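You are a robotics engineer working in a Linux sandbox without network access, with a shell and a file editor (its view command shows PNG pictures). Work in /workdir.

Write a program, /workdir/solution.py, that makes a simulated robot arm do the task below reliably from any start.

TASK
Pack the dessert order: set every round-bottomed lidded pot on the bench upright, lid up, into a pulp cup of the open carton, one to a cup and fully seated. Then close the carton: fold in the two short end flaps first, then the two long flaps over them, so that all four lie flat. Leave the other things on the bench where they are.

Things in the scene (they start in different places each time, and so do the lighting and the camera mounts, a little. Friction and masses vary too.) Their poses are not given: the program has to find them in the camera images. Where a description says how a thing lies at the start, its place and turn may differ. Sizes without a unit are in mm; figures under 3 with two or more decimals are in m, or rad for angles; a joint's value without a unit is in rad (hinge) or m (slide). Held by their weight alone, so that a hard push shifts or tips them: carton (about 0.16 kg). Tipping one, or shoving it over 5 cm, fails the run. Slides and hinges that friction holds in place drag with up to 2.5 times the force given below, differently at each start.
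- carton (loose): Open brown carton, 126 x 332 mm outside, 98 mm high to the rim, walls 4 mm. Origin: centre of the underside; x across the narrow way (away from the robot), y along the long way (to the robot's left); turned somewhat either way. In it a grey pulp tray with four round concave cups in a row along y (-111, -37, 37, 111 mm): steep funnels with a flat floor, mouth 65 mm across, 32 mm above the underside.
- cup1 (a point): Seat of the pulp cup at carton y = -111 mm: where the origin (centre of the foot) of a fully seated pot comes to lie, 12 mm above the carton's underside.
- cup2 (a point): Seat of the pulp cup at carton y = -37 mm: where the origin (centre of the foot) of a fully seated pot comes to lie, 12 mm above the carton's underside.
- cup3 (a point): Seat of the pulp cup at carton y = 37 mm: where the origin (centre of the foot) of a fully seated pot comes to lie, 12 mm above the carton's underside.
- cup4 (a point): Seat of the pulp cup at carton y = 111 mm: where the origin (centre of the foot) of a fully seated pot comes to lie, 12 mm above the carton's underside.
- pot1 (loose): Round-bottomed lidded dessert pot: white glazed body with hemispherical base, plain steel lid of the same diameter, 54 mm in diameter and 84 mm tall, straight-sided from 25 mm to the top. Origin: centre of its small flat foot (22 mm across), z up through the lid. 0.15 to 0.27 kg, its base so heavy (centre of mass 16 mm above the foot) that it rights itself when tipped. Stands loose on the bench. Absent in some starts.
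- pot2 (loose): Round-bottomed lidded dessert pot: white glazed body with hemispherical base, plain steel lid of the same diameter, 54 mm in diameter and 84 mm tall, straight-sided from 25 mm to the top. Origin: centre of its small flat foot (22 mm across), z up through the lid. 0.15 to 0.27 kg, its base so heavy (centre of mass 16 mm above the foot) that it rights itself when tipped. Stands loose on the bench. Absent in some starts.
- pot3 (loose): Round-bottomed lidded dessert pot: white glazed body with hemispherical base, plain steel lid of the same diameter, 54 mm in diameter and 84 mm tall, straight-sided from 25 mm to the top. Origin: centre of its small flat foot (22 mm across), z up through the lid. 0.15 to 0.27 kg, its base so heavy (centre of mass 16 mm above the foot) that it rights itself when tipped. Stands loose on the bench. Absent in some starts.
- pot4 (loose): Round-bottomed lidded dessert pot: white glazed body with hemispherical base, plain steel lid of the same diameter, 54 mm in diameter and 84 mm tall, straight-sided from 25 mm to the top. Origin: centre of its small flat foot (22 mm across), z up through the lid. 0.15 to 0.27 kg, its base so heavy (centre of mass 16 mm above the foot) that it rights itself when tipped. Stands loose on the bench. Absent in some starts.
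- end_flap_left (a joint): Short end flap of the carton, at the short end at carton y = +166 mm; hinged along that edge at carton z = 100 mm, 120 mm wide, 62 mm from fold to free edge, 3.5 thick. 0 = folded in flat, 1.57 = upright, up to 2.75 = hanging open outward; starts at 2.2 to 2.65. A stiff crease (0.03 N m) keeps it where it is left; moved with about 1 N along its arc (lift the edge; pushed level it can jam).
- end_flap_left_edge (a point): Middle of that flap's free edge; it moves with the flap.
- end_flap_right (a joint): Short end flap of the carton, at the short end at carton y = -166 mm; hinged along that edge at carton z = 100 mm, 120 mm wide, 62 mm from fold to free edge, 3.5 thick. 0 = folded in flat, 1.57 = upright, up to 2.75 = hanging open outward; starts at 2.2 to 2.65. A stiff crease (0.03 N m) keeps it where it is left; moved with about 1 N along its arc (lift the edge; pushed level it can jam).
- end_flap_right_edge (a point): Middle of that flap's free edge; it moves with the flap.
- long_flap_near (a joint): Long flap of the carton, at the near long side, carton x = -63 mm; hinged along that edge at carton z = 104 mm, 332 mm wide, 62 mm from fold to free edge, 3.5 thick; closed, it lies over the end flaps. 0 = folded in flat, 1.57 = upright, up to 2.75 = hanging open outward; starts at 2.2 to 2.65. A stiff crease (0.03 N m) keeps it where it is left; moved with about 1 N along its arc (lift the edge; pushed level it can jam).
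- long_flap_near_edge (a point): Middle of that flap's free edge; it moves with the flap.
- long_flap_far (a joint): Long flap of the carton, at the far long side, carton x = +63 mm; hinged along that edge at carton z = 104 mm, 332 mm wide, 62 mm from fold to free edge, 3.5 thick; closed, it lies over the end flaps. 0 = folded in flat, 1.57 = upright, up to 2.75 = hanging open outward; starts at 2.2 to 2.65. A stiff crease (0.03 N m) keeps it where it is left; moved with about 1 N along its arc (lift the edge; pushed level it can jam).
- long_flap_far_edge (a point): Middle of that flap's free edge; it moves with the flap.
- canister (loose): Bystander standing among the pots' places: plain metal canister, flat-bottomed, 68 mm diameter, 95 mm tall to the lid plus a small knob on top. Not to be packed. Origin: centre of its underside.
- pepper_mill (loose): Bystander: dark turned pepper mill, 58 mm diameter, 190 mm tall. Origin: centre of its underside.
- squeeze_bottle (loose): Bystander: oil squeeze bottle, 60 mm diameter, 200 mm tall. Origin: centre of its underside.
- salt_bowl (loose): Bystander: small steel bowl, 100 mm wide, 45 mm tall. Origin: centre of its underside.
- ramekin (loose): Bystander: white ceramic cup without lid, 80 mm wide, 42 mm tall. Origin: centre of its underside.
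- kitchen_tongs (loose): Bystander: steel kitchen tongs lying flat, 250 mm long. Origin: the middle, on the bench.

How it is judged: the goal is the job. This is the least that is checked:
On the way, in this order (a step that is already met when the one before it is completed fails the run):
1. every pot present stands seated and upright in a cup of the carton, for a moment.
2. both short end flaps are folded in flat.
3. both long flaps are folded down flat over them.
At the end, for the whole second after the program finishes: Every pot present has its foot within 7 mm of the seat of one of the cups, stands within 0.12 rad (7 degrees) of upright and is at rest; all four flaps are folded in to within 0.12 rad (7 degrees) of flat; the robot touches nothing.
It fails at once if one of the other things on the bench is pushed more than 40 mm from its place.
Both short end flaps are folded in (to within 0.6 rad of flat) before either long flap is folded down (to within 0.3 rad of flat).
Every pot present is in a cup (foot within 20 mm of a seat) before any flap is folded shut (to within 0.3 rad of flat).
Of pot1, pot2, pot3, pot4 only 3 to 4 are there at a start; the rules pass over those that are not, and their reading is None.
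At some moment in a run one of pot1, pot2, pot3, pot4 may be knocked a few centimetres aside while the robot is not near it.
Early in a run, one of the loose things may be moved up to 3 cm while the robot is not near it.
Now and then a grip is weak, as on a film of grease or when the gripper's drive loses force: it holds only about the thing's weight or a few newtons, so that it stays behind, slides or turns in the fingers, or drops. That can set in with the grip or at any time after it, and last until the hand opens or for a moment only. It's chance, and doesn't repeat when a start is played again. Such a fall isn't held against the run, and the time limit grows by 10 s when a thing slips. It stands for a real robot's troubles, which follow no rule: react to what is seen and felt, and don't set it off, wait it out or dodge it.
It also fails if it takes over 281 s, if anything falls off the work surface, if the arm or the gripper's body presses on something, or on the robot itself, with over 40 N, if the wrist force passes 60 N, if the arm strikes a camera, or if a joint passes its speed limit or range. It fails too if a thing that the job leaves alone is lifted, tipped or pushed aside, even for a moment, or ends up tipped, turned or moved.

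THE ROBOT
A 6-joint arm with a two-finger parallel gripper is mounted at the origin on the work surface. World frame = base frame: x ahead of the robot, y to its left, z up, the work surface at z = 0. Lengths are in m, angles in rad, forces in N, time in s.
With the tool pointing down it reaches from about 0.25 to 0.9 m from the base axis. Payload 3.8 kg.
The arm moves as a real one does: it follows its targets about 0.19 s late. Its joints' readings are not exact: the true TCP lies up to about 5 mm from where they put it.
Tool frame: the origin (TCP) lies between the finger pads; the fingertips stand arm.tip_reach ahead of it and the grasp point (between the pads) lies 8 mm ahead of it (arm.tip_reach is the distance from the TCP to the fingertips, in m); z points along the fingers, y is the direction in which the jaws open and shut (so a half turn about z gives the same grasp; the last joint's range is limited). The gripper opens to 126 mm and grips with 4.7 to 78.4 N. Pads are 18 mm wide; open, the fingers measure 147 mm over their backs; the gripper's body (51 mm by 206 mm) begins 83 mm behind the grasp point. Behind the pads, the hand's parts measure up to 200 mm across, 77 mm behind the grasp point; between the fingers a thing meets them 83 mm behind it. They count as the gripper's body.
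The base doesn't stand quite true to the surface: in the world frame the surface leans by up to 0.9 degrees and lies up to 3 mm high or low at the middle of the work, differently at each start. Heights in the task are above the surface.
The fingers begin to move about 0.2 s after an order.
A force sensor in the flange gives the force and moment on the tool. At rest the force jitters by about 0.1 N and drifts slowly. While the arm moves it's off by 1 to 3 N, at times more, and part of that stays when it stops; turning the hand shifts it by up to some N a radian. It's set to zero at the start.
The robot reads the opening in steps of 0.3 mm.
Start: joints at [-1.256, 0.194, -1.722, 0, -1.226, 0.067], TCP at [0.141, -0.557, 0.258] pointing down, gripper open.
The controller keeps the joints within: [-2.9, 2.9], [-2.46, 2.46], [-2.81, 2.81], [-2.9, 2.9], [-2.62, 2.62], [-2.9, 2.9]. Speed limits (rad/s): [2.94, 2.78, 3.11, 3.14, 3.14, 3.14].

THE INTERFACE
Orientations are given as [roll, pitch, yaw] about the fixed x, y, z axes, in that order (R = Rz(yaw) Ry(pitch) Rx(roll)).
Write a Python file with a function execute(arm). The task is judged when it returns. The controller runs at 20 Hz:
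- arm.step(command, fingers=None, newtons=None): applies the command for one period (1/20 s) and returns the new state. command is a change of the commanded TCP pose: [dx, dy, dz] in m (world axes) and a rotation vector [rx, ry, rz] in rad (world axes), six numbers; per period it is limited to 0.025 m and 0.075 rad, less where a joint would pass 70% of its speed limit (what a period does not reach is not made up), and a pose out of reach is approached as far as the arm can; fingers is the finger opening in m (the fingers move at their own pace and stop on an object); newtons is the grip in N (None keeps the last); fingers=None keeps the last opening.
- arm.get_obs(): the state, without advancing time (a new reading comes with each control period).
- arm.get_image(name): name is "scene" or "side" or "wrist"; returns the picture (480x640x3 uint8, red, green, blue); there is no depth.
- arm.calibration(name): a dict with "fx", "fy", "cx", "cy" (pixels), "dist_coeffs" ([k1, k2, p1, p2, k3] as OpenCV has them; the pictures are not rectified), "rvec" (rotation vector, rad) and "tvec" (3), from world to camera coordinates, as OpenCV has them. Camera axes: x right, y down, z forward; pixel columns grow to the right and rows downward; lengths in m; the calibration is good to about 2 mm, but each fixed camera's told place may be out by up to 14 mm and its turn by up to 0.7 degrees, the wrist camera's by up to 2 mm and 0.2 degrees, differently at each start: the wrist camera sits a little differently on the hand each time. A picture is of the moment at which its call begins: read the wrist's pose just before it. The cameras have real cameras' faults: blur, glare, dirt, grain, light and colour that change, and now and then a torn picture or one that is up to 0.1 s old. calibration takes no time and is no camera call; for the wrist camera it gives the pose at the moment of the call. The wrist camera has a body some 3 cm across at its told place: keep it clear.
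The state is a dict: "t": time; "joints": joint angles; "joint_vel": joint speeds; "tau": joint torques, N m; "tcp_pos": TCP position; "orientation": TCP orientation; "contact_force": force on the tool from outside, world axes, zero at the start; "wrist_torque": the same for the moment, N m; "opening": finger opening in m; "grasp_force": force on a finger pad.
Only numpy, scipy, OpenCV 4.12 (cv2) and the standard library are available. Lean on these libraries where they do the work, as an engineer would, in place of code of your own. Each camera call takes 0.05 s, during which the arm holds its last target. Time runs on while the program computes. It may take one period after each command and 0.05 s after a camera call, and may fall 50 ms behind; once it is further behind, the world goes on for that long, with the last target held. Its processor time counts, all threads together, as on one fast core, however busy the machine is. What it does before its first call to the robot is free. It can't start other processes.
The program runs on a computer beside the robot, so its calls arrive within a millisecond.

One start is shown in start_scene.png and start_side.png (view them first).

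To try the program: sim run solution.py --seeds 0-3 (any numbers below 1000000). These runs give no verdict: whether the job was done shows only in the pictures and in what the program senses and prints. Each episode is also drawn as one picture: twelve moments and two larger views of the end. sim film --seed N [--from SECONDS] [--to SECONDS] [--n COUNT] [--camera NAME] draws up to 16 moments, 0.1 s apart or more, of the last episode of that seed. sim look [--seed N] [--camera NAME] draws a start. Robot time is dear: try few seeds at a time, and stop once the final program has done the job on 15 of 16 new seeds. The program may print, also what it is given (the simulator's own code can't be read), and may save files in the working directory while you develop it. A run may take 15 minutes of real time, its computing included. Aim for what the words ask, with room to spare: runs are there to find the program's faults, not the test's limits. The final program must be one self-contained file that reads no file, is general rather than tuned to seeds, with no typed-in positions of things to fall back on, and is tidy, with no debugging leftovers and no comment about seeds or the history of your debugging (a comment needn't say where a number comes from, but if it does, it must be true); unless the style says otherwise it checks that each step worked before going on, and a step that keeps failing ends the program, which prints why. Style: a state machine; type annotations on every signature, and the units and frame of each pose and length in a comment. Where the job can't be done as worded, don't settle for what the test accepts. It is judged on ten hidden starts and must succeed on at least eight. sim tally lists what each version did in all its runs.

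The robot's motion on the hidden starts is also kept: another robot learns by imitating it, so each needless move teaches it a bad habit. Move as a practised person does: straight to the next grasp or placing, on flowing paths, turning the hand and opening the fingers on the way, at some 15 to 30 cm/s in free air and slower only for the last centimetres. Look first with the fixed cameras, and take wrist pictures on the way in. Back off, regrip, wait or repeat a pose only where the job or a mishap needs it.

View /workdir/start_scene.png

View /workdir/start_side.png

```bash
cd /workdir; ls -la; sim --help; sim run --help; sim film --help; sim look --help; nproc; python3 -V; python3 -c "import matplotlib; print(matplotlib.__version__)"
```

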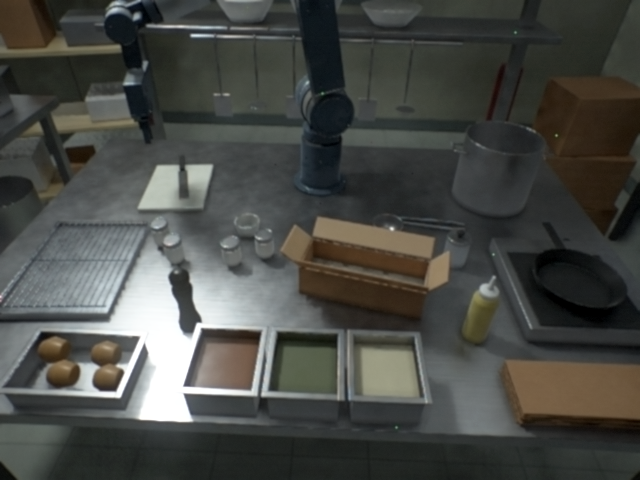

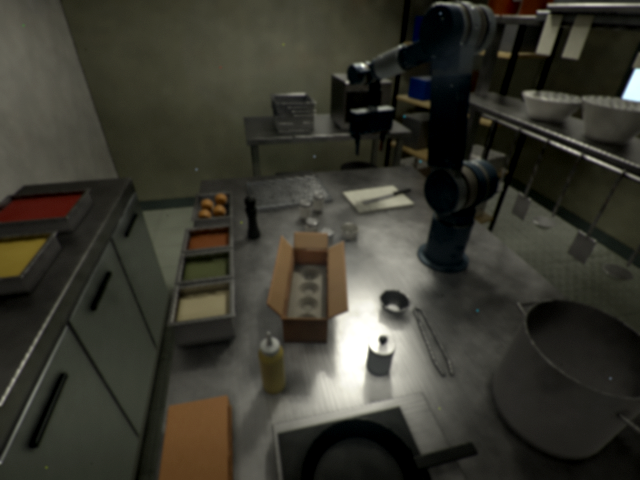

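```text
total 704
drwxr-xr-x  3 agent agent   4096 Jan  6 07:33 .
drwxr-xr-x 23 root  root    4096 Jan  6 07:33 ..
drwxr-xr-x  2 agent agent   4096 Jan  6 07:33 pics
-rw-r--r--  1 agent agent 336578 Jan  1  1970 start_scene.png
-rw-r--r--  1 agent agent 368316 Jan  1  1970 start_side.png
usage: sim [-h] {run,look,film,tally} ...

positional arguments:
  {run,look,film,tally}

options:
  -h, --help            show this help message and exit
usage: sim run [-h] [--seeds SEEDS] [--film] program

positional arguments:
  program

options:
  -h, --help     show this help message and exit
  --seeds SEEDS
  --film
usage: sim film [-h] [--seed SEED] [--from START] [--to STOP] [--n N]
                [--camera CAMERA]

options:
  -h, --help       show this help message and exit
  --seed SEED
  --from START
  --to STOP
  --n N
  --camera CAMERA
usage: sim look [-h] [--seed SEED] [--camera CAMERA]

options:
  -h, --help       show this help message and exit
  --seed SEED
  --camera CAMERA
4
Python 3.13.15
Traceback (most recent call last):
  File "<string>", line 1, in <module>
    import matplotlib; print(matplotlib.__version__)
    ^^^^^^^^^^^^^^^^^
ModuleNotFoundError: No module named 'matplotlib'
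```

```bash
cd /workdir; for s in 1 2 3; do sim look --seed $s; done; sim look --seed 1 --camera wrist; ls pics; sim tally
```

```text
picture: /workdir/pics/look_1.png
picture: /workdir/pics/look_2.png
picture: /workdir/pics/look_3.png
picture: /workdir/pics/look_4.png
look_1.png
look_2.png
look_3.png
look_4.png
no runs yet
```

View /workdir/pics/look_1.png

View /workdir/pics/look_2.png

View /workdir/pics/look_3.png

View /workdir/pics/look_4.png

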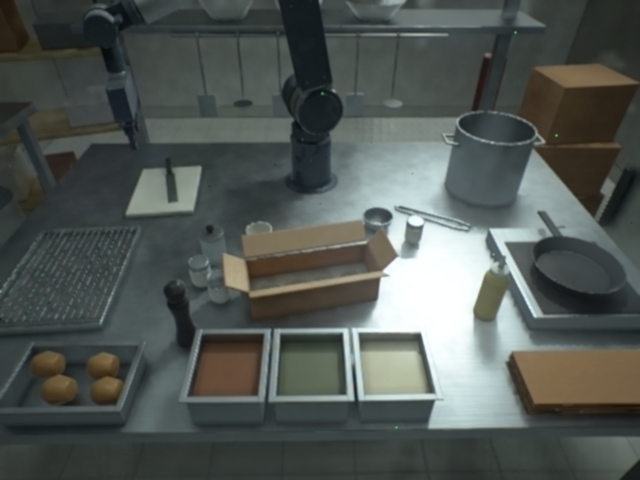

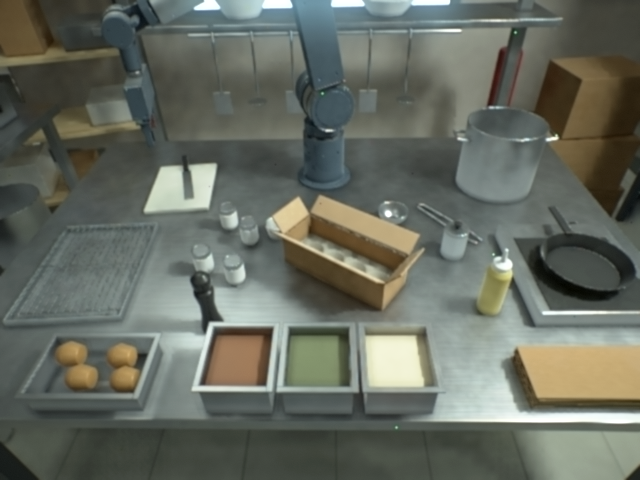

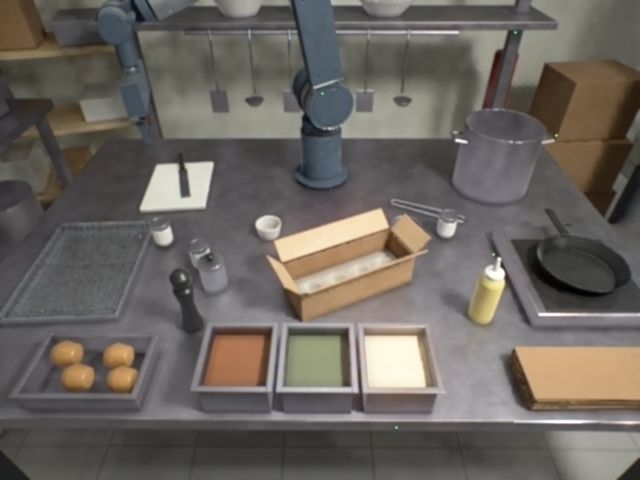

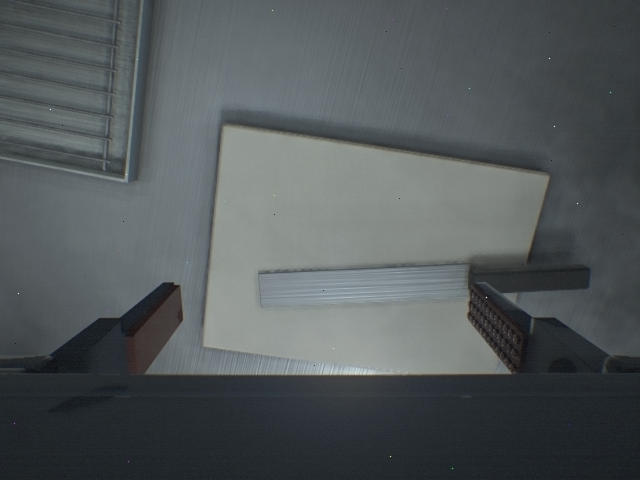

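```bash
cd /workdir; mkdir -p data; cat > probe0.py <<'E'
import numpy as np, cv2, pickle, time, os
from scipy.spatial.transform import Rotation as R
def execute(arm):
    np.set_printoptions(precision=4,suppress=True)
    o=arm.get_obs(); print(o); print(arm.tip_reach, [a for a in dir(arm) if not a.startswith('_')])
    for n in ('scene','side','wrist'):
        c=arm.calibration(n); print(n,c)
        Rm=R.from_rotvec(c['rvec']).as_matrix(); C=-Rm.T@np.array(c['tvec']); print('C',C,'\n',Rm)
    Rt=R.from_euler('xyz',o['orientation']).as_matrix()
    print('Rt',Rt); print('cam in tool',Rt.T@(C-o['tcp_pos']),'\n',Rt.T@Rm.T)
E
sim run probe0.py --seeds 0
for s in 4 5 6 7 8 9 10 11 12 13 14 15; do sim look --seed $s; done
```

```text
seed 0: ran (1.3 s)
  peaks (forces smoothed over 0.04 s; joint_speed as a share of its limit): {'wrist_N': 0.09, 'joint_speed': 0.0}
  printed:
    {'t': 0.0, 'joints': array([-1.2558,  0.1942, -1.7233,  0.0001, -1.2257,  0.0672]), 'joint_vel': array([ 0.001 ,  0.    ,  0.0093, -0.0009, -0.002 ,  0.0002]), 'tau': array([ -0.1246, -50.6688,  34.2927,  -0.9096,  -0.001 ,   0.0033]), 'tcp_pos': array([ 0.1409, -0.557 ,  0.2567]), 'orientation': array([ 3.1416,  0.0016, -1.323 ]), 'contact_force': array([0., 0., 0.]), 'wrist_torque': array([-0.    , -0.0005,  0.0003]), 'grasp_force': 0.0, 'opening': 0.126144}
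    0.019 ['Unreachable', 'calibration', 'get_image', 'get_obs', 'step', 'tip_reach']
    scene {'fx': 439.7733333333333, 'fy': 439.7733333333333, 'cx': 319.5, 'cy': 239.5, 'dist_coeffs': array([-0.05,  0.06,  0.  ,  0.  ,  0.  ]), 'rvec': array([ 1.6761,  1.7126, -0.7845]), 'tvec': array([-0.013 , -0.2204,  1.6665])}
    C [1.4234 0.013  0.8941] 
     [[-0.0123  0.9997  0.0196]
     [ 0.6381  0.023  -0.7696]
     [-0.7699  0.003  -0.6382]]
    side {'fx': 334.0, 'fy': 334.0, 'cx': 323.2142857142857, 'cy': 246.92857142857142, 'dist_coeffs': array([-0.0299,  0.    ,  0.    ,  0.    ,  0.    ]), 'rvec': array([ 0.2696,  2.6703, -1.3842]), 'tvec': array([0.4904, 0.0365, 1.3005])}
    C [0.721  0.9111 0.7636] 
     [[-0.9767  0.213   0.0259]
     [ 0.1016  0.5654 -0.8185]
     [-0.189  -0.7968 -0.5739]]
    wrist {'fx': 433.05, 'fy': 432.47, 'cx': 317.25, 'cy': 240.47, 'dist_coeffs': array([-0.0522,  0.0589,  0.0002,  0.0008, -0.0194]), 'rvec': array([-0.383 ,  3.0656,  0.3752]), 'tvec': array([0.0038, 0.5268, 0.5604])}
    C [ 0.1625 -0.6256  0.4169] 
     [[-0.9693 -0.246  -0.0006]
     [-0.2389  0.9406  0.2411]
     [-0.0587  0.2338 -0.9705]]
    Rt [[ 0.2453 -0.9695 -0.0004]
     [-0.9695 -0.2453  0.0015]
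     [-0.0016  0.     -1.    ]]
    cam in tool [ 0.0716 -0.0041 -0.1603] 
     [[ 0.0007 -0.9709 -0.2395]
     [ 1.      0.0009 -0.0005]
     [ 0.0006 -0.2395  0.9709]]
1 run
picture: /workdir/pics/look_5.png
picture: /workdir/pics/look_6.png
picture: /workdir/pics/look_7.png
picture: /workdir/pics/look_8.png
picture: /workdir/pics/look_9.png
picture: /workdir/pics/look_10.png
picture: /workdir/pics/look_11.png
picture: /workdir/pics/look_12.png
picture: /workdir/pics/look_13.png
picture: /workdir/pics/look_14.png
picture: /workdir/pics/look_15.png
picture: /workdir/pics/look_16.png
```

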